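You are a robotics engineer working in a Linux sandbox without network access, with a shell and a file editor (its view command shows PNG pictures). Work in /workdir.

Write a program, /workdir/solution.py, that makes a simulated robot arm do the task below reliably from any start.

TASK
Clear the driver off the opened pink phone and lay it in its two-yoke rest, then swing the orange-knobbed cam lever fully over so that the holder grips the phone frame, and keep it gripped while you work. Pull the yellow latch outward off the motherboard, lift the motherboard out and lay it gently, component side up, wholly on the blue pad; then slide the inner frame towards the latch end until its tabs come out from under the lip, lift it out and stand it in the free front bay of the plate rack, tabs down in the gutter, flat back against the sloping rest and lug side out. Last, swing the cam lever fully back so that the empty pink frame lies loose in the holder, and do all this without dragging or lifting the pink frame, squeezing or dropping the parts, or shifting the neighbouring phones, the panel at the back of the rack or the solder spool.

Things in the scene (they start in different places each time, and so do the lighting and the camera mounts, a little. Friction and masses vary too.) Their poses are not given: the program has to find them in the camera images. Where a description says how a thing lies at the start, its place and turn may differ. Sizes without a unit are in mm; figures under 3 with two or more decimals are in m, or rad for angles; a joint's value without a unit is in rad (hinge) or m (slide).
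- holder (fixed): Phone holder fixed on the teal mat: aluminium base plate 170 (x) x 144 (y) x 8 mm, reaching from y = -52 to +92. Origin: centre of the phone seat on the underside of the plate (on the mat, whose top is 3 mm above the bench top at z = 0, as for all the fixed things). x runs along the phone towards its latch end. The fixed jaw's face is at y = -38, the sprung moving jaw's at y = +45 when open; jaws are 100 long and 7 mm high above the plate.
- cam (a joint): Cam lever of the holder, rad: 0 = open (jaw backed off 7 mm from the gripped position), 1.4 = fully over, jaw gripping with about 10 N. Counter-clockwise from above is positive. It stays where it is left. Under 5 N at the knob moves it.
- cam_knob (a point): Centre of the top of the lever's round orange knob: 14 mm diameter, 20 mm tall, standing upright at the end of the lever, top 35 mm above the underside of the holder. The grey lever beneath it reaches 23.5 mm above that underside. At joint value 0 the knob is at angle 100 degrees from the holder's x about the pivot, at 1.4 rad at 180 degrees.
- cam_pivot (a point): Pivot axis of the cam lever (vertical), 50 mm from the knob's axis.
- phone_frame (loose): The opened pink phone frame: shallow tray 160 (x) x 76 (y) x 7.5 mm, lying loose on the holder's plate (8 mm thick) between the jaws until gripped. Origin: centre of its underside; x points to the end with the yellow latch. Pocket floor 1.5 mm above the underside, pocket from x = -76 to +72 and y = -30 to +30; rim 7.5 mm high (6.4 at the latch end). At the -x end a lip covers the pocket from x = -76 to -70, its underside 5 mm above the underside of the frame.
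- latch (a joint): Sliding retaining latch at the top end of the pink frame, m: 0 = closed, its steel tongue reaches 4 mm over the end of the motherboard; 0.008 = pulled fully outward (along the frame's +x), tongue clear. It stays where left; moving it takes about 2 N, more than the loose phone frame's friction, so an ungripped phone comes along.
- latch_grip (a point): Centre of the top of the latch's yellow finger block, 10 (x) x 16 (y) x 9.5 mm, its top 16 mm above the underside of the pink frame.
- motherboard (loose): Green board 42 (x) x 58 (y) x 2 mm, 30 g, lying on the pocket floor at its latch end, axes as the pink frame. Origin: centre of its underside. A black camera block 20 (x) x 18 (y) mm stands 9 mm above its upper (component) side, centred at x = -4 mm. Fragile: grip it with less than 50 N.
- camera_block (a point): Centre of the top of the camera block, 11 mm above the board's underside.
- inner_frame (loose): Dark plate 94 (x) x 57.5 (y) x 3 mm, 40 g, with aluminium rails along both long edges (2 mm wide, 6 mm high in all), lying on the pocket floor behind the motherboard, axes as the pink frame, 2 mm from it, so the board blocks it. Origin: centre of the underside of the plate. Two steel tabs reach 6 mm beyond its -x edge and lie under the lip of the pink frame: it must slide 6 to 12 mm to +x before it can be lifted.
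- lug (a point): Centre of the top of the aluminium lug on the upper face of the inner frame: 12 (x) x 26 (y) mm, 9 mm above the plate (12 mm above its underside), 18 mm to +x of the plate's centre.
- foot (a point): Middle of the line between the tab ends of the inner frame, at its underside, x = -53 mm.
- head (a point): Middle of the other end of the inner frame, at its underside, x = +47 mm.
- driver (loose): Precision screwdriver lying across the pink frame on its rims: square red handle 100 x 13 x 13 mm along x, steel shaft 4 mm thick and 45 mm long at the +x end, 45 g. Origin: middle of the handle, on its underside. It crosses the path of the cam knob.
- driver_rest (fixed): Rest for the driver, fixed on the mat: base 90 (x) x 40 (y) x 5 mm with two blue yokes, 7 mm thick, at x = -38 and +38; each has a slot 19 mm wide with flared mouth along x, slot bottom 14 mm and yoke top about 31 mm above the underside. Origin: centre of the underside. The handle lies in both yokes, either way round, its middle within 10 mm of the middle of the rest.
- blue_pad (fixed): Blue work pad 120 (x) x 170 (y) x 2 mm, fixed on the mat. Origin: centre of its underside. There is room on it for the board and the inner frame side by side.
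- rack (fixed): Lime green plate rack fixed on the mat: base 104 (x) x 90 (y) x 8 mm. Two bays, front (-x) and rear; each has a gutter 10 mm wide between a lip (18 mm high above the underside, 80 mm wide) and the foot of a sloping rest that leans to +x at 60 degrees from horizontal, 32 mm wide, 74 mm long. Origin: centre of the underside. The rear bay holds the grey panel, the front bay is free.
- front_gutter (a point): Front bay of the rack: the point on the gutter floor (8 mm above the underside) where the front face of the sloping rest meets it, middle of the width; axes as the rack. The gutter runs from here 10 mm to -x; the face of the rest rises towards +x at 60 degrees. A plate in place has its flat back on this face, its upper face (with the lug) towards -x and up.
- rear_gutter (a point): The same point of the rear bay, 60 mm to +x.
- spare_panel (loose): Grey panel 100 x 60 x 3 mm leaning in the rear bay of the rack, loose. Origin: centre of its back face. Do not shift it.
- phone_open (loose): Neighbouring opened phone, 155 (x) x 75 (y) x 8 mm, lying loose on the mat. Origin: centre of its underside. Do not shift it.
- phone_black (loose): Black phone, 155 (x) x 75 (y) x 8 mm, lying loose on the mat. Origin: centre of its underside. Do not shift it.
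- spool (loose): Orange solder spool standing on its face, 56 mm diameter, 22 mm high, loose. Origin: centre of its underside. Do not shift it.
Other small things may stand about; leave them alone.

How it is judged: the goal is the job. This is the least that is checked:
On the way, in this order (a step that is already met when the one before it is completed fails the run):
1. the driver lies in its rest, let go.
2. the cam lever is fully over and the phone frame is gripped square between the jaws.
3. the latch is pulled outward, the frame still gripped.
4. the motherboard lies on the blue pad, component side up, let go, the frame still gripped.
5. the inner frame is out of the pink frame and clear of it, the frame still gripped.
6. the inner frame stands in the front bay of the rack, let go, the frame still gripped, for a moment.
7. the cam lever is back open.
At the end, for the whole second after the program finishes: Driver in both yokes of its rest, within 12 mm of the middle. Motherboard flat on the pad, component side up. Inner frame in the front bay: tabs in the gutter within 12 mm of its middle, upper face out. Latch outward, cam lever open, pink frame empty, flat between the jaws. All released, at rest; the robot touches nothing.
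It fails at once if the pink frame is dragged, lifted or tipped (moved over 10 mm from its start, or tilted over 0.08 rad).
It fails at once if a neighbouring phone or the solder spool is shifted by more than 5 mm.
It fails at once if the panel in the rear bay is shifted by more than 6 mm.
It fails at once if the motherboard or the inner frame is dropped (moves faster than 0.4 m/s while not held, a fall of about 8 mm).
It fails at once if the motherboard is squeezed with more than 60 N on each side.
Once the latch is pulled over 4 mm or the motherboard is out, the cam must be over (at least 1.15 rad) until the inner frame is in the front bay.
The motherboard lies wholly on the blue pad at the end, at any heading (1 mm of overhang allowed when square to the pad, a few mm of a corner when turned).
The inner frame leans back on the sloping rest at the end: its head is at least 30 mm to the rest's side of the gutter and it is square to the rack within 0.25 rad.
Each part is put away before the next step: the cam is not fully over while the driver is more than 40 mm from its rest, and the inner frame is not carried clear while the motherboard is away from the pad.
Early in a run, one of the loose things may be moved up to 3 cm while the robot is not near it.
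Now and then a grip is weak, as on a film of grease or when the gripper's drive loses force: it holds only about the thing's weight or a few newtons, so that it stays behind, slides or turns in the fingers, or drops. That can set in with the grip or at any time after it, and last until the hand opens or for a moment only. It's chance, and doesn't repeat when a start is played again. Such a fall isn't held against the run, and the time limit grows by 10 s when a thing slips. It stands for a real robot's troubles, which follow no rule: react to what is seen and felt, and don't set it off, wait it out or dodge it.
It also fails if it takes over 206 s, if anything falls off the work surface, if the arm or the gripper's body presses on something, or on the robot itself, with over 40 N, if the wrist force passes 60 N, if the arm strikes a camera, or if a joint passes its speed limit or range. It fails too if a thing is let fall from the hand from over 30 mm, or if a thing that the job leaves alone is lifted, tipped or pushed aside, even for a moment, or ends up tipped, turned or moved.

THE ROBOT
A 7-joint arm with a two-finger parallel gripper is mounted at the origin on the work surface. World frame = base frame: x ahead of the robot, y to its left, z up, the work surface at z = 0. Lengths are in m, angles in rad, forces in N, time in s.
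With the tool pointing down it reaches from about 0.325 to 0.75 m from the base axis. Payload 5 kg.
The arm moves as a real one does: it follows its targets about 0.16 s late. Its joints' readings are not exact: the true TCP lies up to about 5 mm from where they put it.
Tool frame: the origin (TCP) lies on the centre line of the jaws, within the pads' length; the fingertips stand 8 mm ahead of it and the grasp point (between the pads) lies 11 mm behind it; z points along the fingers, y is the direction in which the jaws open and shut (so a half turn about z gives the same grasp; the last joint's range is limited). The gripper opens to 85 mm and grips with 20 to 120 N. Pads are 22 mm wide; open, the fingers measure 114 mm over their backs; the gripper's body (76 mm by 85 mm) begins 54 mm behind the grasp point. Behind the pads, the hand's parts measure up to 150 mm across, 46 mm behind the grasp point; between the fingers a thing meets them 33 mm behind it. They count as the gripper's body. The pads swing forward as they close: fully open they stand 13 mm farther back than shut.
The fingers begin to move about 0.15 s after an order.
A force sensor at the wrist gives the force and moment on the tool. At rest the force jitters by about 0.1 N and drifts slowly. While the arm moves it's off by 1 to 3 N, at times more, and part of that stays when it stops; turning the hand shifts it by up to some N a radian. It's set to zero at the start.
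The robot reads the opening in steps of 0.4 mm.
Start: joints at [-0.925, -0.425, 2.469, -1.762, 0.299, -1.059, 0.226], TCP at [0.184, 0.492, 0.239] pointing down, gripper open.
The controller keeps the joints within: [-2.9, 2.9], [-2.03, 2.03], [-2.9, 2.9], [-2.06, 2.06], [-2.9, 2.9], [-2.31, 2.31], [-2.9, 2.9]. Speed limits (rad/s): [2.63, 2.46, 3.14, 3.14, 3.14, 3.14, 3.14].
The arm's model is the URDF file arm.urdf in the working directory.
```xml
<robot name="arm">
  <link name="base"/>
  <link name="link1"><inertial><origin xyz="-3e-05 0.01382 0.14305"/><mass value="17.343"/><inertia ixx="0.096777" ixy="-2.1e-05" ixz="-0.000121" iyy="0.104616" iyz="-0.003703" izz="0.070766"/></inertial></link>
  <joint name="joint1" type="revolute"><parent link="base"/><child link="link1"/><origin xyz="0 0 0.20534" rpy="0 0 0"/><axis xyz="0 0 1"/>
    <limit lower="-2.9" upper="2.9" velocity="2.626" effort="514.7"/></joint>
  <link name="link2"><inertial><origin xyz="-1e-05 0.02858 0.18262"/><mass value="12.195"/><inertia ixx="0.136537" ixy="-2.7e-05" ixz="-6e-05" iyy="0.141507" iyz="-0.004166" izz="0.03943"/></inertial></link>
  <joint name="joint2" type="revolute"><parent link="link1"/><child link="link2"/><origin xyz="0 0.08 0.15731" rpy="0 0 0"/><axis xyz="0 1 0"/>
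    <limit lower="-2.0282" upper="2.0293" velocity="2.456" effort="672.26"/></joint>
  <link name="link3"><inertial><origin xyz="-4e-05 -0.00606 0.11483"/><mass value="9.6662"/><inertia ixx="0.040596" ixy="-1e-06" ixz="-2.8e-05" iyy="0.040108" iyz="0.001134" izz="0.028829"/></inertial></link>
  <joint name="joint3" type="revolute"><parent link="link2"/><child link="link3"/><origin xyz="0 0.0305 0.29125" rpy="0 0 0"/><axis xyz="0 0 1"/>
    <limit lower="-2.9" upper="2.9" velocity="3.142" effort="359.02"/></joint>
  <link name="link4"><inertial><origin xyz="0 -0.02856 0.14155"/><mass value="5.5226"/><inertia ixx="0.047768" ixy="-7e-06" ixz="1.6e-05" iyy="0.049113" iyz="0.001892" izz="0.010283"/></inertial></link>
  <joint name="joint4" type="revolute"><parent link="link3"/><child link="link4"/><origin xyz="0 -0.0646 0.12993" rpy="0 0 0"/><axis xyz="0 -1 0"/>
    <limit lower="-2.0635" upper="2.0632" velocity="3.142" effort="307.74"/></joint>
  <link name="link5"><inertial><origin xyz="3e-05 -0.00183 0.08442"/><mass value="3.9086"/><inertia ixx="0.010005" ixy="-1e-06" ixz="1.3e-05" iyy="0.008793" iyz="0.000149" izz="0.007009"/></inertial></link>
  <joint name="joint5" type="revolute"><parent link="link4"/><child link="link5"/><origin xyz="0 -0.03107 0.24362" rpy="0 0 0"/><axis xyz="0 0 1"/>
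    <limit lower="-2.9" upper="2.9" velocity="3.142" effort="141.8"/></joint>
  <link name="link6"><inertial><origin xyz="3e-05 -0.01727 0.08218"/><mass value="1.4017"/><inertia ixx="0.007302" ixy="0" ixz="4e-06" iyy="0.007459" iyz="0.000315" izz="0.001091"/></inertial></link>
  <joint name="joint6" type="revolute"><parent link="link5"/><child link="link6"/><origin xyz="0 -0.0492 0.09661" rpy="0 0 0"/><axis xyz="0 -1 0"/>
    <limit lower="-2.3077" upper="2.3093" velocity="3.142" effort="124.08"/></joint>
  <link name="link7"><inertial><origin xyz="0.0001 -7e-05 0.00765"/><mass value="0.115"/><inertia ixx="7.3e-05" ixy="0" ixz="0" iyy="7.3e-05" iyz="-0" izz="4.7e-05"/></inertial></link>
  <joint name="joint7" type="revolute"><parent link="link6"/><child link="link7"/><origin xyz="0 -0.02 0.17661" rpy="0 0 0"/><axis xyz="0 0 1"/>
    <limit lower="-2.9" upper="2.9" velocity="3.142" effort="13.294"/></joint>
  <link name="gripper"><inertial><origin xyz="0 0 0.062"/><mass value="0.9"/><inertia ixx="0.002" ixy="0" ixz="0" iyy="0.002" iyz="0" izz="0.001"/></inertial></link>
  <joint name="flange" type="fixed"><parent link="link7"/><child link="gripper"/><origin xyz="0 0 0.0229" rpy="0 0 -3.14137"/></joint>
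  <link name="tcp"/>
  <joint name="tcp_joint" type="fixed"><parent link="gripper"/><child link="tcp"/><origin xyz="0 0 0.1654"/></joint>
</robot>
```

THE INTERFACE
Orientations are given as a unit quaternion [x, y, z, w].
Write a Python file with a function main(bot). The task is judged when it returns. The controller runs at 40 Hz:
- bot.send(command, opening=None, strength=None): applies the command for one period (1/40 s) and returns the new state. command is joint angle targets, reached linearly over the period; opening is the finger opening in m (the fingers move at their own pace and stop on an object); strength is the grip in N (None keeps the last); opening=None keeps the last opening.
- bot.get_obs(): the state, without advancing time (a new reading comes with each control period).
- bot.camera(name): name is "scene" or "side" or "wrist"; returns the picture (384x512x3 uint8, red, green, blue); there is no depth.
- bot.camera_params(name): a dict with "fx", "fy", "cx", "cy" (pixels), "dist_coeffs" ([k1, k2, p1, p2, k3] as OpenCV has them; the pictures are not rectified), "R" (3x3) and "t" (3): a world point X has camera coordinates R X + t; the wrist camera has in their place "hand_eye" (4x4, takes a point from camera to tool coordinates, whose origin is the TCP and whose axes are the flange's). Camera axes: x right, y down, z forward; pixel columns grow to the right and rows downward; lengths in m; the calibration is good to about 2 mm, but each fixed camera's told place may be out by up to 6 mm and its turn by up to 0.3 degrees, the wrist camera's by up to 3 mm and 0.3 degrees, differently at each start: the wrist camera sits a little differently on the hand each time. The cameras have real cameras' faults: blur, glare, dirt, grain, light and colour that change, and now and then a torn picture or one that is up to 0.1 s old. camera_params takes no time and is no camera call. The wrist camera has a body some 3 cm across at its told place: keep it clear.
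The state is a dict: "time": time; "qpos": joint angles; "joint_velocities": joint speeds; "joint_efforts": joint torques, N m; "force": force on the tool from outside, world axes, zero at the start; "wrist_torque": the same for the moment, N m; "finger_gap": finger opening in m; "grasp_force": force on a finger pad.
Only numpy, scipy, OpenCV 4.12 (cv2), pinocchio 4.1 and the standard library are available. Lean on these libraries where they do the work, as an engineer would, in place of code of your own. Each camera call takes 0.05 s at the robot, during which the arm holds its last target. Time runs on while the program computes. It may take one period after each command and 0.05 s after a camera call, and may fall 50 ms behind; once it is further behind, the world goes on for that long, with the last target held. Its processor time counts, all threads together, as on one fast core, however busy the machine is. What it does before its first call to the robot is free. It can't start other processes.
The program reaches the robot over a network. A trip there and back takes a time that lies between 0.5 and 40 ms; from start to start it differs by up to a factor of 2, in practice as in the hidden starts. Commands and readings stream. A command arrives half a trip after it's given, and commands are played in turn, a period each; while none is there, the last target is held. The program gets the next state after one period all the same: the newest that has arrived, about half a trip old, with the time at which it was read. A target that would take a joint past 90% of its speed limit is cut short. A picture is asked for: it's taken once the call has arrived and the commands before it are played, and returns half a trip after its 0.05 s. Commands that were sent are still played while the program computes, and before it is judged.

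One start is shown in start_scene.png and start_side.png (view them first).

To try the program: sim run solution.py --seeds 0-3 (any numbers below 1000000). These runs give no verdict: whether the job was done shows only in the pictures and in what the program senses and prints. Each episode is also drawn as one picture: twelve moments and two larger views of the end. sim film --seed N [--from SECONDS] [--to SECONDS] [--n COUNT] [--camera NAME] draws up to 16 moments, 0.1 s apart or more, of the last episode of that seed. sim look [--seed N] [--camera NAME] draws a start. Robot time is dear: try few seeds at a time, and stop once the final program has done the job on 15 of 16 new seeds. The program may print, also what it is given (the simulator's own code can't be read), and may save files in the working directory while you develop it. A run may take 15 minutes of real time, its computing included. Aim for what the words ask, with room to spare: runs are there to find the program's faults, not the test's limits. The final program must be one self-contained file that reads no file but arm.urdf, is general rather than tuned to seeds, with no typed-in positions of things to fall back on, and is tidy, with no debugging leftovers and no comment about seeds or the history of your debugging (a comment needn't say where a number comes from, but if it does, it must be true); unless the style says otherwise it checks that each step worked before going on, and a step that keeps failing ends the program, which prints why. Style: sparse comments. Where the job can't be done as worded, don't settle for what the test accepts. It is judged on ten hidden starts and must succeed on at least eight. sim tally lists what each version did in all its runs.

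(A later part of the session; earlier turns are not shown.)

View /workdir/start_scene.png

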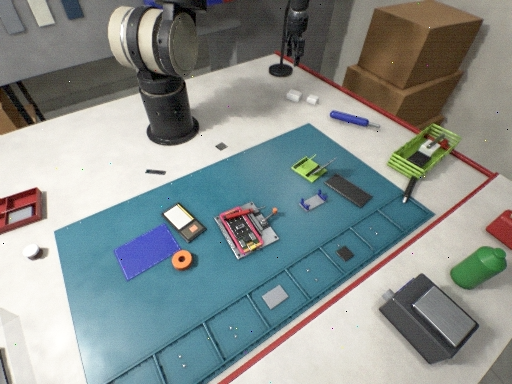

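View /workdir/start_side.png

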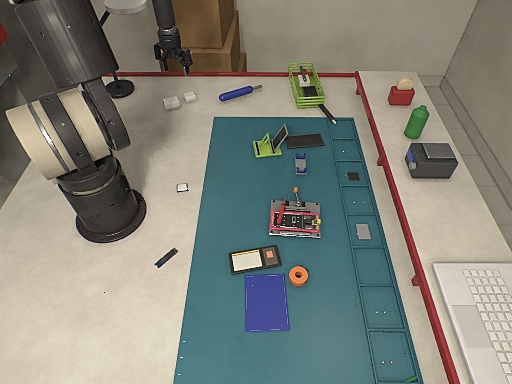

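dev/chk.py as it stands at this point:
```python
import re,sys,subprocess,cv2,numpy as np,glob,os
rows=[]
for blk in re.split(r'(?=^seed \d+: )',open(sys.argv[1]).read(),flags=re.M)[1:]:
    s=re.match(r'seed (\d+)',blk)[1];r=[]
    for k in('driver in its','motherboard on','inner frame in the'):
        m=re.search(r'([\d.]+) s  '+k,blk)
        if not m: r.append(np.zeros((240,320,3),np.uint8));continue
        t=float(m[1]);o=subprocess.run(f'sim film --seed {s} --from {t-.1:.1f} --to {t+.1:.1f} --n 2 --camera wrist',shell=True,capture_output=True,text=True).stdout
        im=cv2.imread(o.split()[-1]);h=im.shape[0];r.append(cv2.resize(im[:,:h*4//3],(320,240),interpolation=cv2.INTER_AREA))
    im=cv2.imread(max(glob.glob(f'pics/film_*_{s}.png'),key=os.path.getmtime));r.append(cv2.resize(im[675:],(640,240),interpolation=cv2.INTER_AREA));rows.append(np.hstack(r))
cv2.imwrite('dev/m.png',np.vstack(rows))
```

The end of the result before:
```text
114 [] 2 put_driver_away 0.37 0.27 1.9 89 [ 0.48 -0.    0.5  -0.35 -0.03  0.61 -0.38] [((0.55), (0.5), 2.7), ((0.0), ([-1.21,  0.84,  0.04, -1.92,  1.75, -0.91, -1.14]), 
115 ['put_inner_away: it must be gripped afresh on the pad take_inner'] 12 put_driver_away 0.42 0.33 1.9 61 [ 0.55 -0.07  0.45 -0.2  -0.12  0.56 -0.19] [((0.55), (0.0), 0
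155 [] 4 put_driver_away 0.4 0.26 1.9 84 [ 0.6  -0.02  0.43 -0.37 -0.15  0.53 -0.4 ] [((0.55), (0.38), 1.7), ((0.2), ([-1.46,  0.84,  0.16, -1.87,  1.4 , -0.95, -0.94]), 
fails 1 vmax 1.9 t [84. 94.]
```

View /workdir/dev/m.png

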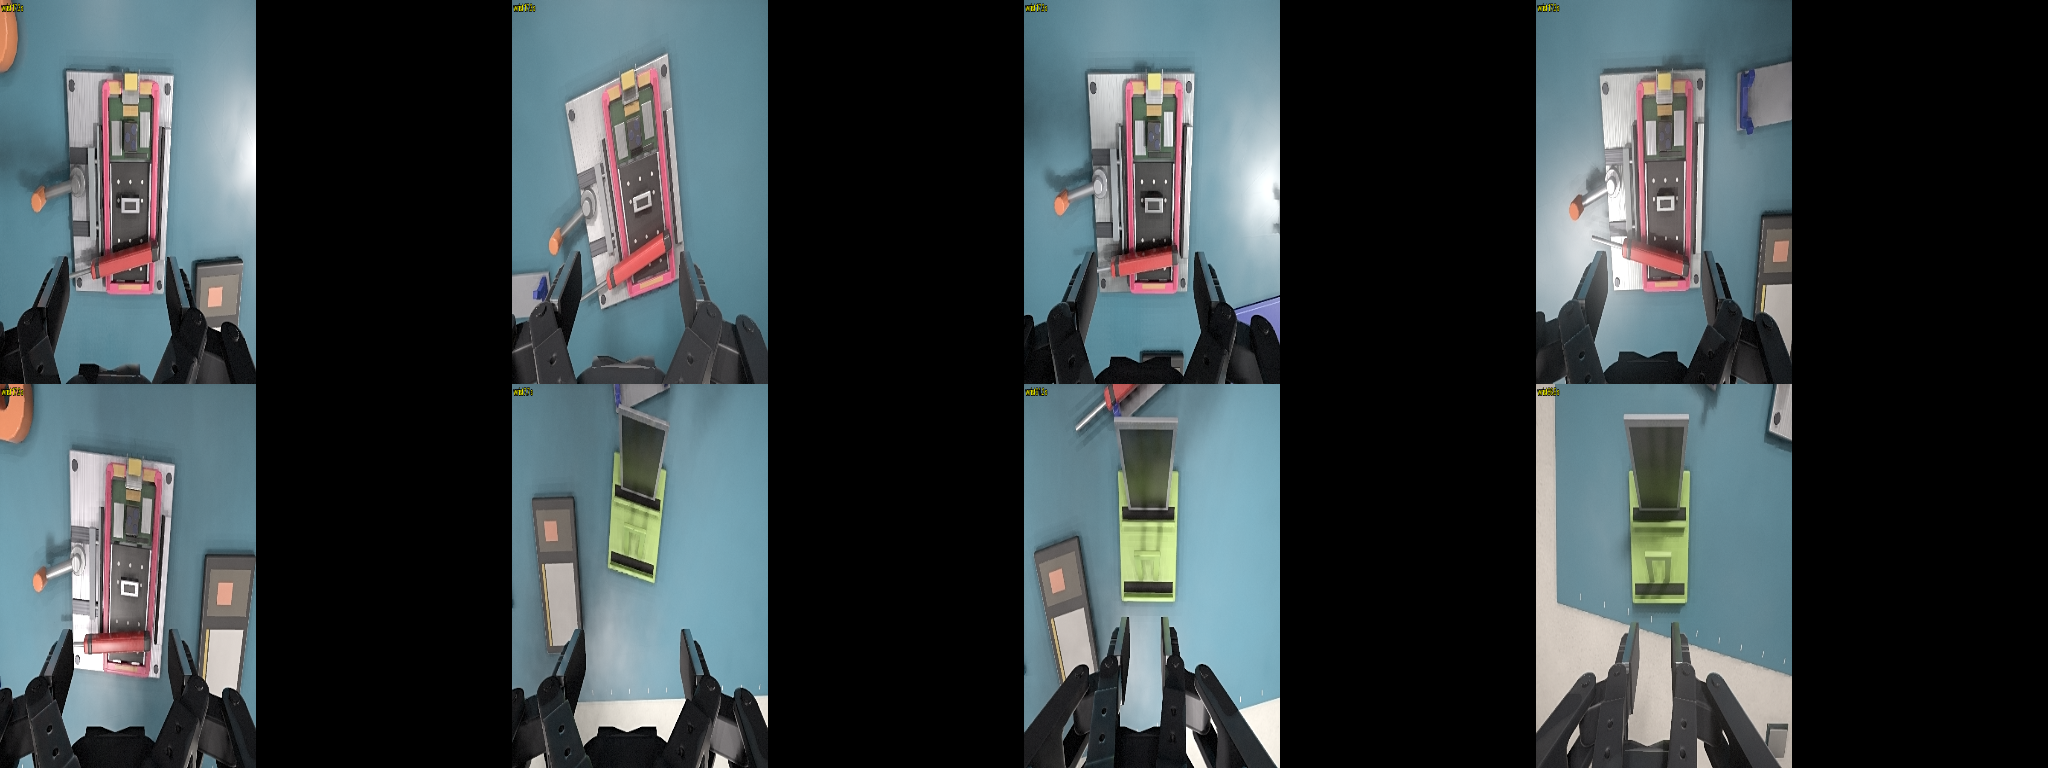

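```bash
cd /workdir && sim run solution.py --seeds 240-245 | tee dev/f5.txt | grep -v drawn | sed 's/peaks (.*limit)/peaks/'; python3 dev/chk.py dev/f5.txt; sim tally | tail -2
```

View /workdir/dev/m.png

```text
seed 240: ran (129.03 s, 1.37 s of it while the program computed)
  peaks: {'wrist_N': 18.76, 'joint_speed': 0.59}
  printed:
      43.5 s  driver in its rest, 0.1 mm from the middle
      55.5 s  cam at 1.42 rad
      67.7 s  latch pulled from -0.7 to 7.8 mm
      83.9 s  motherboard on the pad, 26 mm inside its edge
     111.4 s  inner frame in the front bay, 2.1 mm from the middle, 0.03 rad off square
     127.5 s  cam at -0.03 rad
     127.5 s  done
seed 241: ran (127.38 s, 1.43 s of it while the program computed)
  peaks: {'wrist_N': 19.1, 'joint_speed': 0.59}
  printed:
      41.9 s  driver in its rest, 0.2 mm from the middle
      55.3 s  cam at 1.43 rad
      68.0 s  latch pulled from -0.4 to 8.0 mm
      83.5 s  motherboard on the pad, 26 mm inside its edge
     109.8 s  inner frame in the front bay, 1.4 mm from the middle, 0.03 rad off square
     125.9 s  cam at -0.05 rad
     125.9 s  done
seed 242: ran (127.43 s, 1.39 s of it while the program computed)
  peaks: {'wrist_N': 19.78, 'joint_speed': 0.59}
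  printed:
      41.9 s  driver in its rest, 0.3 mm from the middle
      55.6 s  cam at 1.42 rad
      67.7 s  latch pulled from -0.3 to 7.8 mm
      83.0 s  motherboard on the pad, 26 mm inside its edge
     109.9 s  inner frame in the front bay, 1.6 mm from the middle, 0.01 rad off square
     126.0 s  cam at -0.05 rad
     126.0 s  done
seed 243: ran (124.47 s, 1.38 s of it while the program computed)
  peaks: {'wrist_N': 16.01, 'joint_speed': 0.59}
  printed:
      42.3 s  driver in its rest, 0.3 mm from the middle
      55.1 s  cam at 1.43 rad
      67.3 s  latch pulled from -0.4 to 8.1 mm
      83.3 s  motherboard on the pad, 26 mm inside its edge
     108.0 s  inner frame in the front bay, 1.6 mm from the middle, 0.02 rad off square
     123.0 s  cam at -0.03 rad
     123.0 s  done
seed 244: ran (130.1 s, 1.38 s of it while the program computed)
  peaks: {'wrist_N': 17.14, 'joint_speed': 0.59}
  printed:
      43.7 s  driver in its rest, 5.4 mm from the middle
      57.0 s  cam at 1.42 rad
      69.1 s  latch pulled from -0.5 to 8.2 mm
      85.0 s  motherboard on the pad, 26 mm inside its edge
     112.3 s  inner frame in the front bay, 2.2 mm from the middle, 0.03 rad off square
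     128.6 s  cam at -0.05 rad
     128.6 s  done
seed 245: ran (127.52 s, 1.23 s of it while the program computed)
  peaks: {'wrist_N': 21.49, 'joint_speed': 0.59}
  printed:
      43.5 s  driver in its rest, 0.1 mm from the middle
      55.7 s  cam at 1.43 rad
      68.3 s  latch pulled from -0.4 to 8.2 mm
      84.0 s  motherboard on the pad, 26 mm inside its edge
     110.3 s  inner frame in the front bay, 1.7 mm from the middle, 0.03 rad off square
     126.0 s  cam at -0.05 rad
     126.0 s  done
6 run
version 21, dev/run.py: 1 runs, on seeds 235; peak wrist force 18 N, highest fall 0 mm, largest shift of a thing to be left alone 4 mm
version 22, solution.py as it stands: 6 runs, on seeds 240-245; peak wrist force 22 N, highest fall 0 mm, largest shift of a thing to be left alone 4 mm
```

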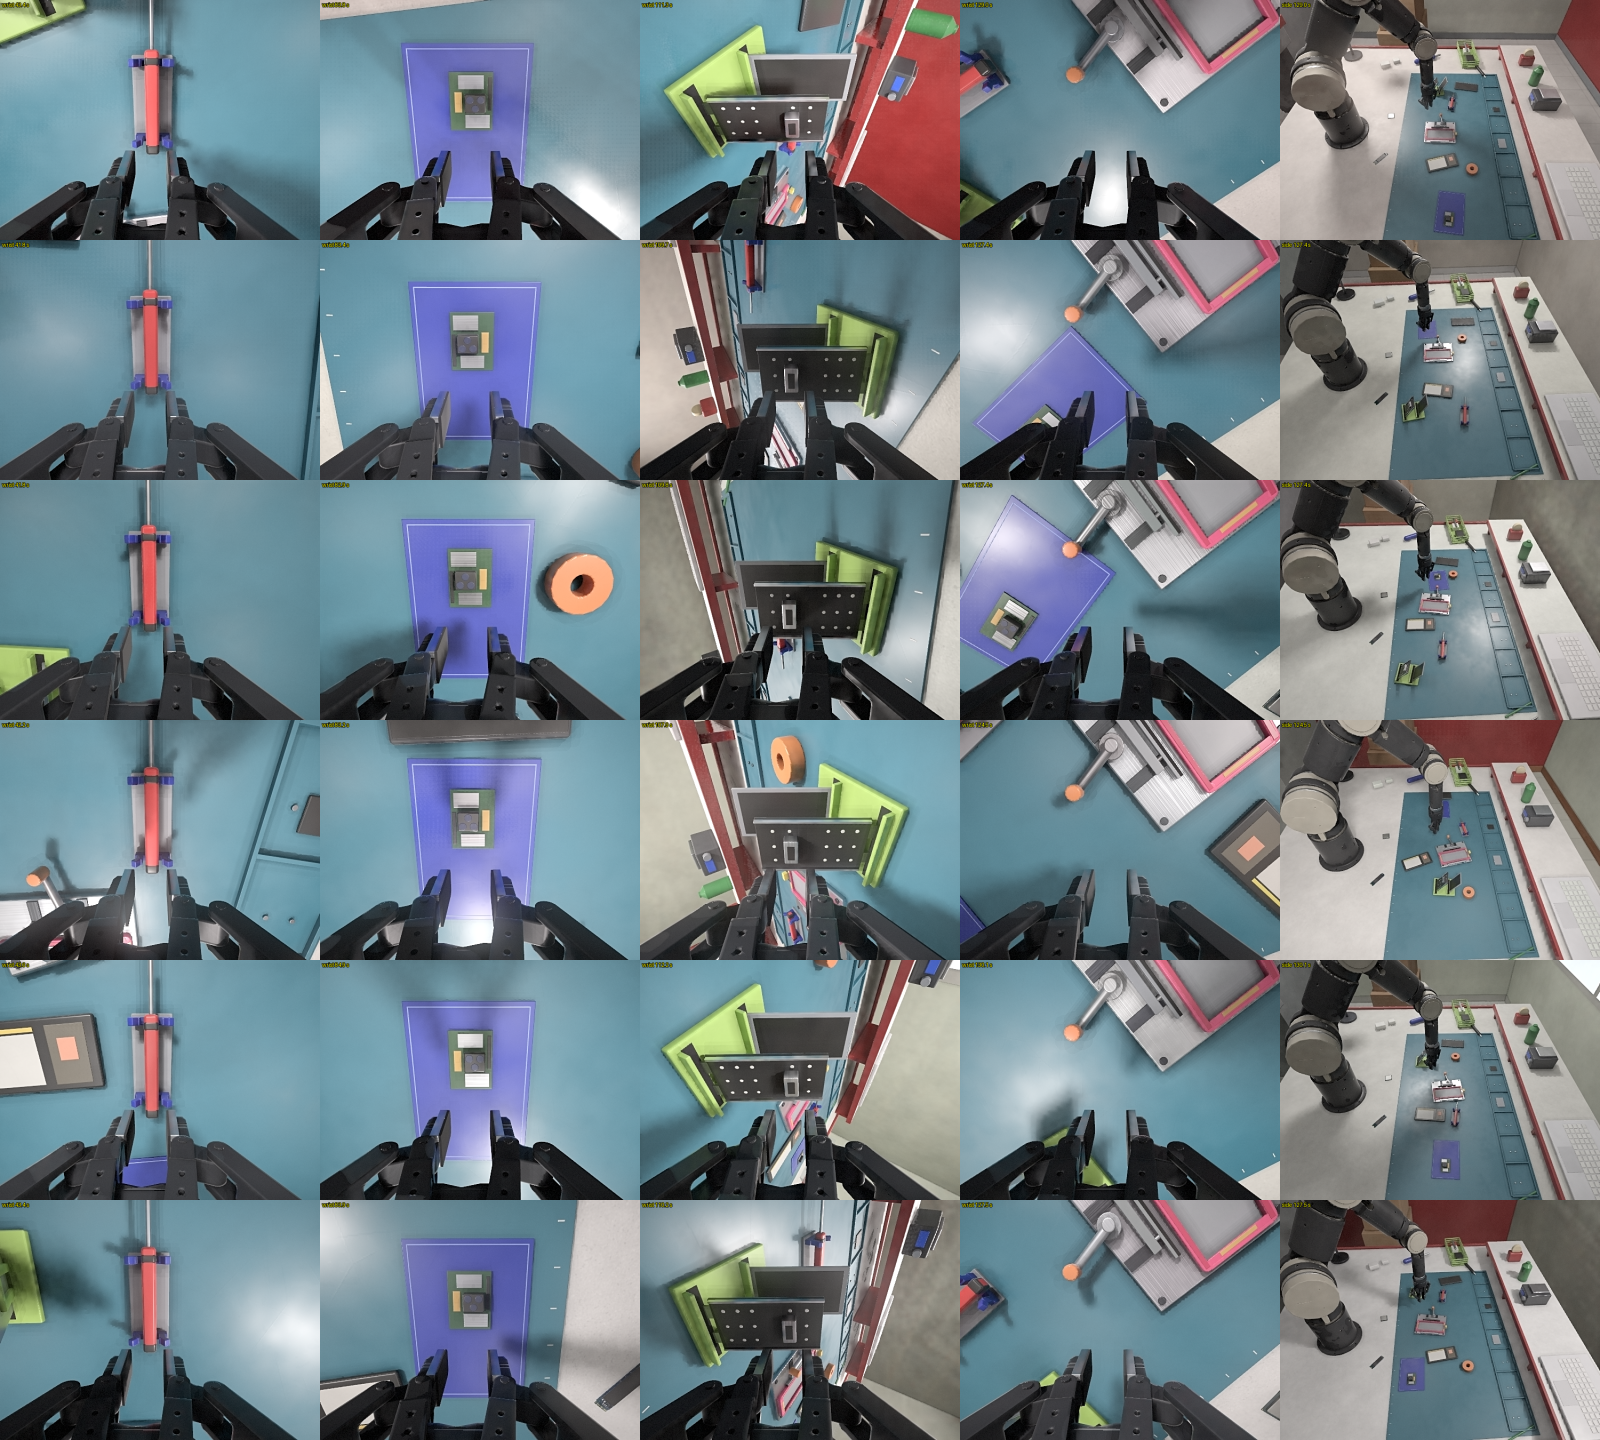

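```bash
cd /workdir && sim run solution.py --seeds 246-250 | tee dev/f6.txt | grep -v drawn | sed 's/peaks (.*limit)/peaks/'; python3 dev/chk.py dev/f6.txt; sim tally | tail -1
```

View /workdir/dev/m.png

```text
seed 246: ran (127.77 s, 1.35 s of it while the program computed)
  peaks: {'wrist_N': 16.93, 'joint_speed': 0.59}
  printed:
      40.5 s  driver in its rest, 0.4 mm from the middle
      54.0 s  cam at 1.41 rad
      66.1 s  latch pulled from -0.4 to 8.1 mm
      81.8 s  motherboard on the pad, 26 mm inside its edge
     110.2 s  inner frame in the front bay, 1.0 mm from the middle, 0.01 rad off square
     126.3 s  cam at -0.04 rad
     126.3 s  done
seed 247: ran (128.24 s, 1.48 s of it while the program computed)
  peaks: {'wrist_N': 20.89, 'joint_speed': 0.59}
  printed:
      42.5 s  driver in its rest, 0.2 mm from the middle
      55.6 s  cam at 1.43 rad
      67.8 s  latch pulled from -0.2 to 8.2 mm
      83.3 s  motherboard on the pad, 26 mm inside its edge
     110.5 s  inner frame in the front bay, 0.7 mm from the middle, 0.01 rad off square
     126.8 s  cam at -0.05 rad
     126.8 s  done
seed 248: ran (126.54 s, 1.16 s of it while the program computed)
  peaks: {'wrist_N': 21.22, 'joint_speed': 0.59}
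  printed:
      41.4 s  driver in its rest, 0.1 mm from the middle
      55.1 s  cam at 1.41 rad
      67.0 s  latch pulled from -0.3 to 8.1 mm
      82.6 s  motherboard on the pad, 26 mm inside its edge
     109.0 s  inner frame in the front bay, 0.9 mm from the middle, 0.01 rad off square
     125.1 s  cam at -0.05 rad
     125.1 s  done
seed 249: ran (136.82 s, 1.87 s of it while the program computed)
  peaks: {'wrist_N': 19.85, 'joint_speed': 0.59}
  printed:
      32.8 s  driver: the grip is weak
      47.5 s  driver in its rest, 0.1 mm from the middle
      61.1 s  cam at 1.43 rad
      73.3 s  latch pulled from -0.1 to 8.2 mm
      89.0 s  motherboard on the pad, 26 mm inside its edge
      96.8 s  inner frame: the grip is weak
     120.4 s  inner frame in the front bay, 2.0 mm from the middle, 0.02 rad off square
     135.3 s  cam at -0.03 rad
     135.3 s  done
seed 250: ran (128.82 s, 1.44 s of it while the program computed)
  peaks: {'wrist_N': 19.69, 'joint_speed': 0.59}
  printed:
      42.9 s  driver in its rest, 0.2 mm from the middle
      56.4 s  cam at 1.42 rad
      69.0 s  latch pulled from -0.4 to 8.0 mm
      84.5 s  motherboard on the pad, 26 mm inside its edge
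     111.2 s  inner frame in the front bay, 1.8 mm from the middle, 0.01 rad off square
     127.3 s  cam at -0.04 rad
     127.3 s  done
5 run
version 22, solution.py as it stands: 11 runs, on seeds 240-250; peak wrist force 22 N, highest fall 0 mm, largest shift of a thing to be left alone 5 mm
```

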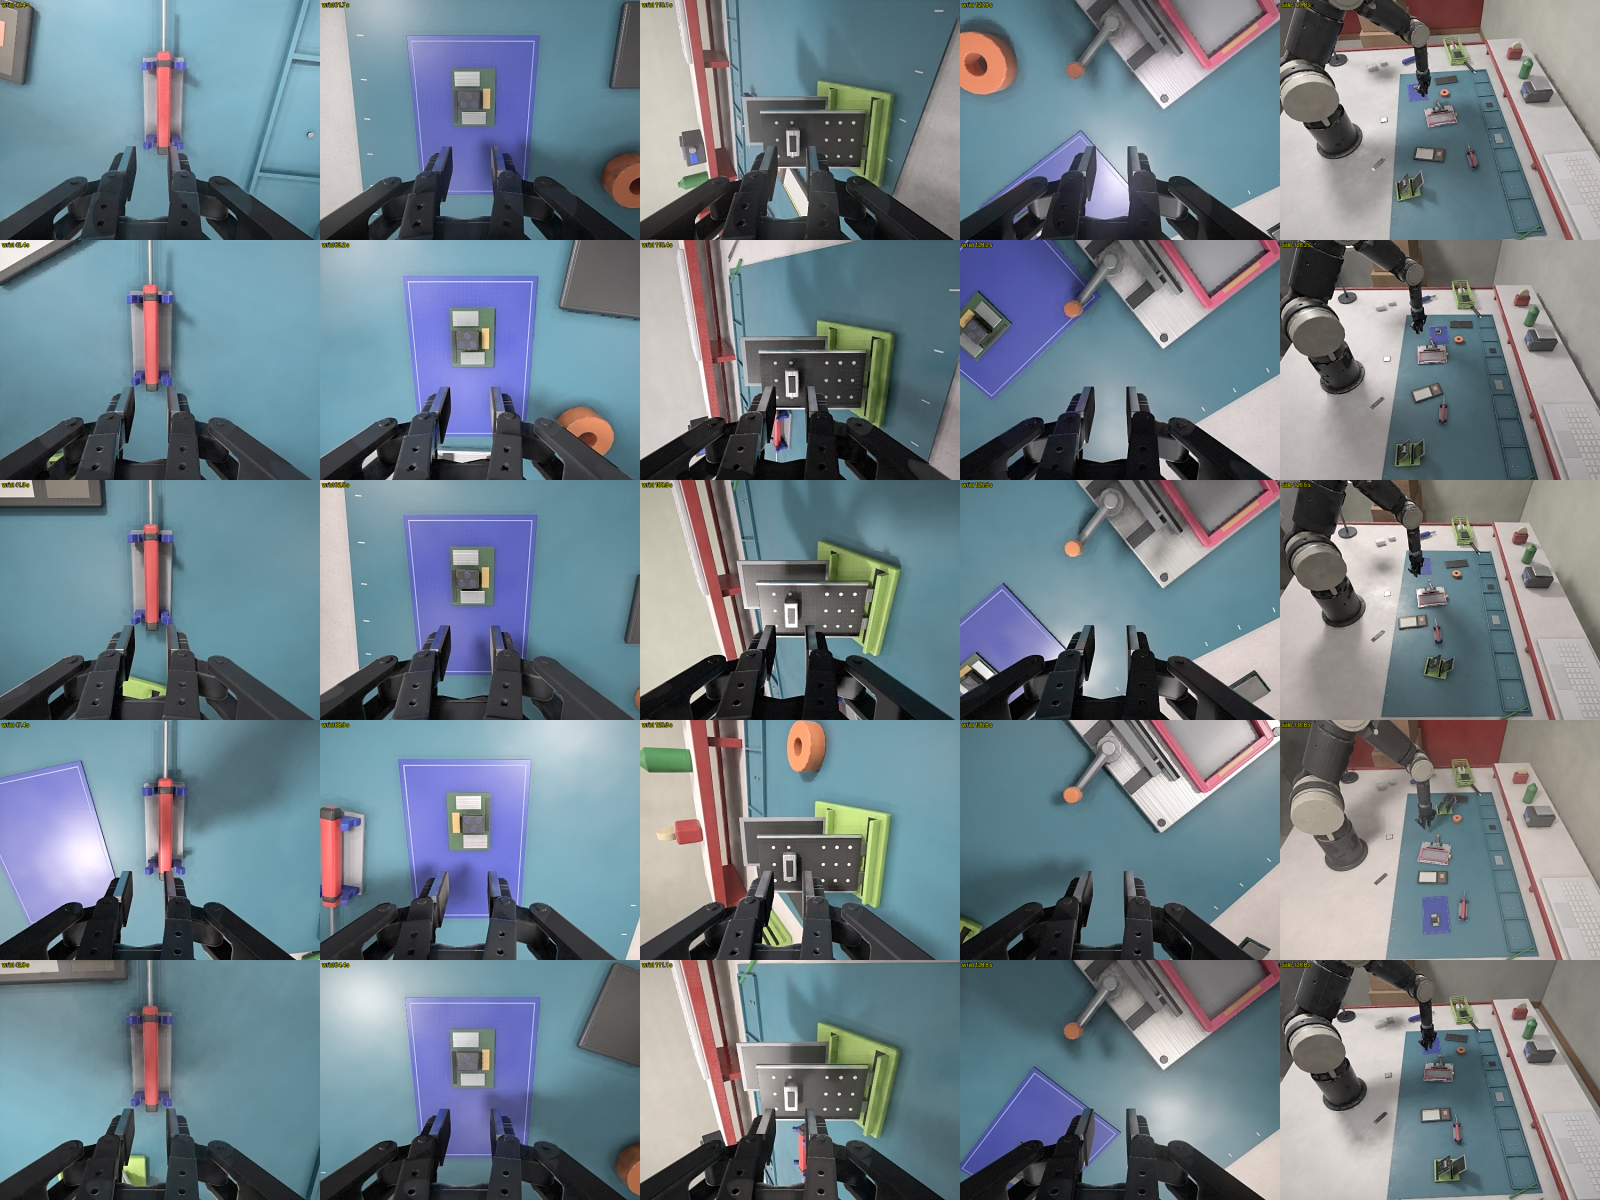

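```bash
cd /workdir && sim run solution.py --seeds 251-255 | tee dev/f7.txt | grep -v drawn | sed 's/peaks (.*limit)/peaks/'; python3 dev/chk.py dev/f7.txt; sim tally | tail -1; grep -n "#\|open(\|seed" solution.py | cut -c1-140; awk 'length>120' solution.py | wc -l; python3 - <<'E'
import ast,re
s=open('/workdir/solution.py').read();t=ast.parse(s)
n=[x.name for x in ast.walk(t) if isinstance(x,ast.FunctionDef)]+[y.id for x in t.body if isinstance(x,ast.Assign) for y in x.targets]
print('unused',[k for k in n if len(re.findall(r'\b'+k+r'\b',s))<2])
E
```

View /workdir/dev/m.png

```text
seed 251: ran (139.53 s, 1.74 s of it while the program computed)
  peaks: {'wrist_N': 16.43, 'joint_speed': 0.59}
  printed:
      32.5 s  driver: the grip is weak
      54.8 s  driver in its rest, 0.2 mm from the middle
      67.9 s  cam at 1.44 rad
      80.3 s  latch pulled from -0.1 to 8.1 mm
      96.4 s  motherboard on the pad, 26 mm inside its edge
     122.9 s  inner frame in the front bay, 1.7 mm from the middle, 0.04 rad off square
     138.1 s  cam at -0.04 rad
     138.1 s  done
seed 252: ran (128.48 s, 1.23 s of it while the program computed)
  peaks: {'wrist_N': 17.1, 'joint_speed': 0.59}
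  printed:
      42.4 s  driver in its rest, 0.5 mm from the middle
      55.3 s  cam at 1.41 rad
      67.9 s  latch pulled from 0.3 to 9.0 mm
      83.8 s  motherboard on the pad, 26 mm inside its edge
     111.5 s  inner frame in the front bay, 1.9 mm from the middle, 0.01 rad off square
     127.0 s  cam at -0.03 rad
     127.0 s  done
seed 253: ran (129.66 s, 1.66 s of it while the program computed)
  peaks: {'wrist_N': 16.95, 'joint_speed': 0.59}
  printed:
      43.5 s  driver in its rest, 0.2 mm from the middle
      56.0 s  cam at 1.42 rad
      68.7 s  latch pulled from -0.2 to 8.1 mm
      84.7 s  motherboard on the pad, 26 mm inside its edge
     112.8 s  inner frame in the front bay, 1.6 mm from the middle, 0.02 rad off square
     128.2 s  cam at -0.03 rad
     128.2 s  done
seed 254: ran (126.3 s, 1.35 s of it while the program computed)
  peaks: {'wrist_N': 15.98, 'joint_speed': 0.59}
  printed:
      42.4 s  driver in its rest, 0.2 mm from the middle
      54.8 s  cam at 1.43 rad
      66.8 s  latch pulled from -0.3 to 8.6 mm
      82.5 s  motherboard on the pad, 26 mm inside its edge
     108.9 s  inner frame in the front bay, 2.0 mm from the middle, 0.02 rad off square
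     124.8 s  cam at -0.04 rad
     124.8 s  done
seed 255: ran (133.03 s, 1.33 s of it while the program computed)
  peaks: {'wrist_N': 17.28, 'joint_speed': 0.61}
  printed:
      42.9 s  driver in its rest, 0.4 mm from the middle
      57.5 s  cam at 1.41 rad
      69.6 s  latch pulled from -0.3 to 8.4 mm
      85.5 s  motherboard on the pad, 26 mm inside its edge
     112.8 s  inner frame in the front bay, 2.5 mm from the middle, 0.04 rad off square
     131.6 s  cam at -0.06 rad
     131.6 s  done
5 run
version 22, solution.py as it stands: 16 runs, on seeds 240-255; peak wrist force 22 N, highest fall 0 mm, largest shift of a thing to be left alone 5 mm
35:# ---------------------------------------------------------------- geometry
102:# ---------------------------------------------------------------- arm
293:            # The arm runs late, so a real contact goes on building up; sensor noise does not.
326:# ---------------------------------------------------------------- edge models
328:# Colour contrasts: RGB weights that are higher inside an outline than outside it.
423:# ---------------------------------------------------------------- vision
613:    # The rest is two small blue patches 76 mm apart with no mat showing between them.
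629:# ---------------------------------------------------------------- the job
635:# top: the top of what is gripped; play: how the part can move between the pads, as a slack for the pose fit.
674:    # ------------------------------------------------------------ moving about
782:    # ------------------------------------------------------------ looking
925:    # ------------------------------------------------------------ holding parts
961:        # Glare can look like a slip every time, so the picture alone stops only the first try.
1014:    # ------------------------------------------------------------ driver
1103:    # ------------------------------------------------------------ cam and latch
1184:    # ------------------------------------------------------------ motherboard
1222:    # ------------------------------------------------------------ inner frame
1369:            # Lost over the bay, it may be leaning there, which is best seen from the end of the route.
1405:    # ------------------------------------------------------------ sequence
0
unused ['main']
```

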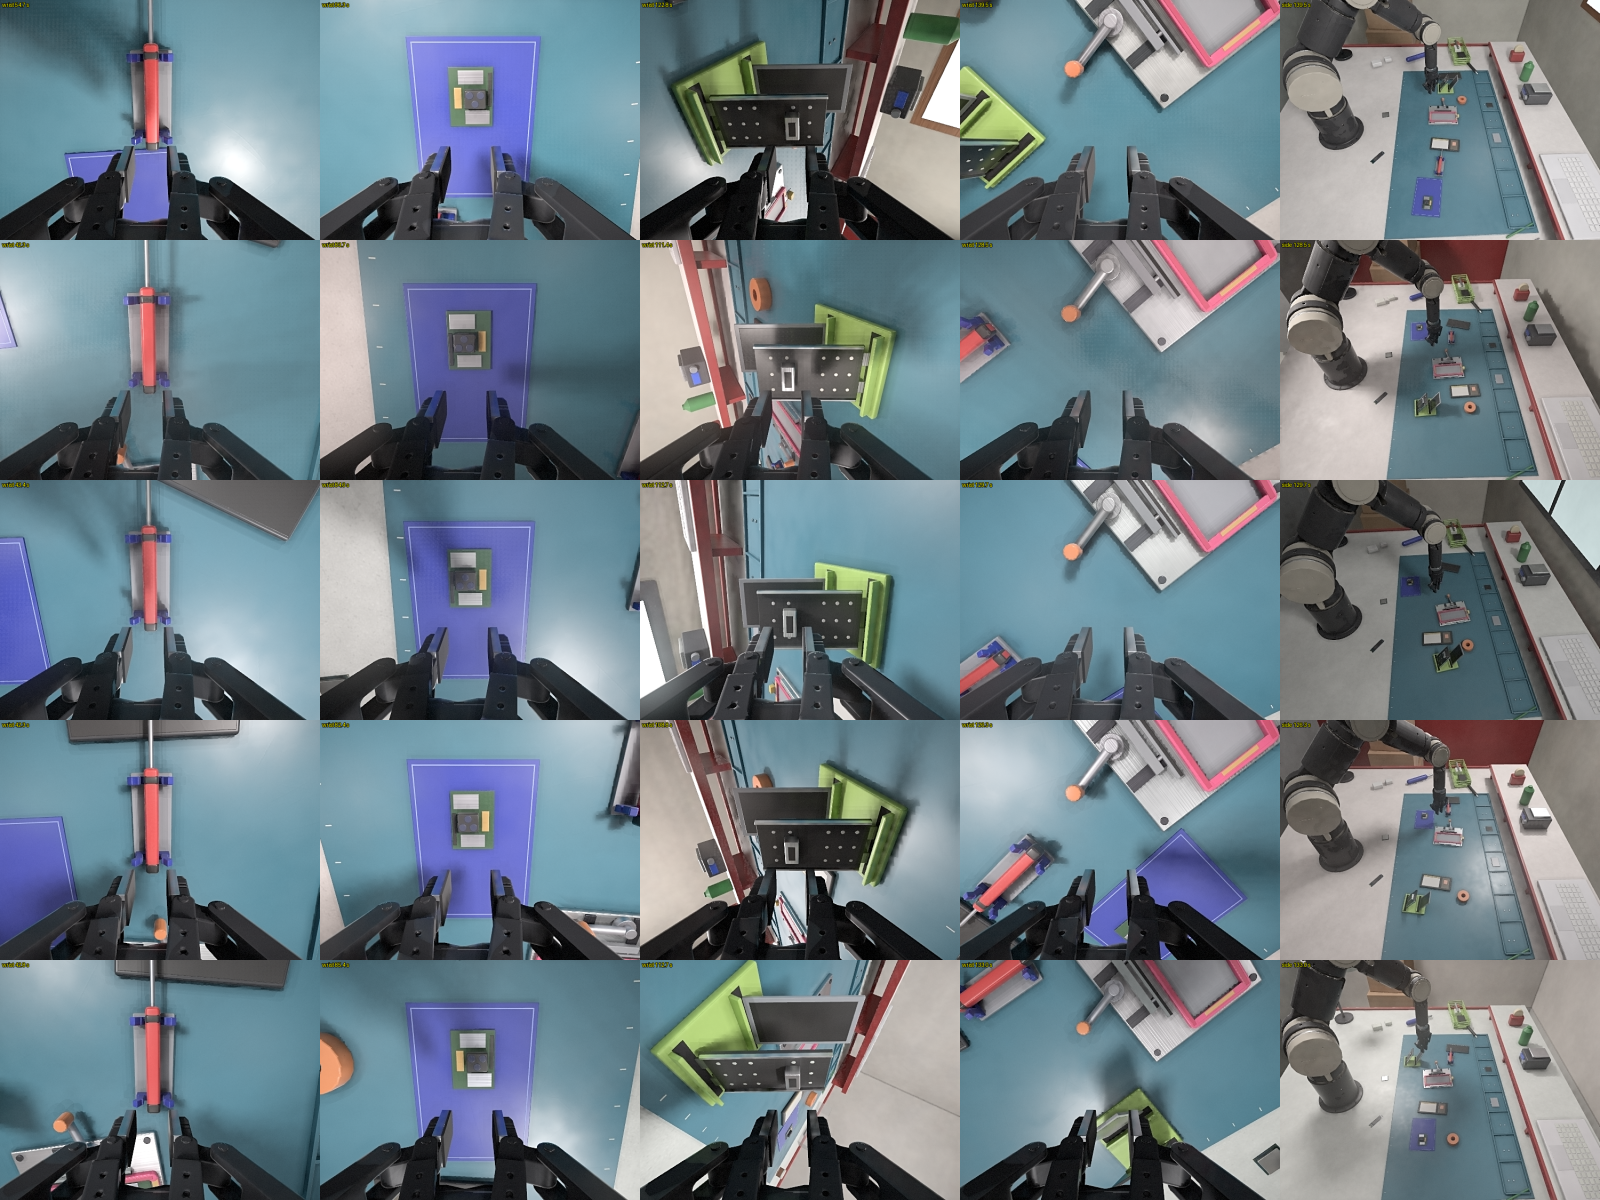

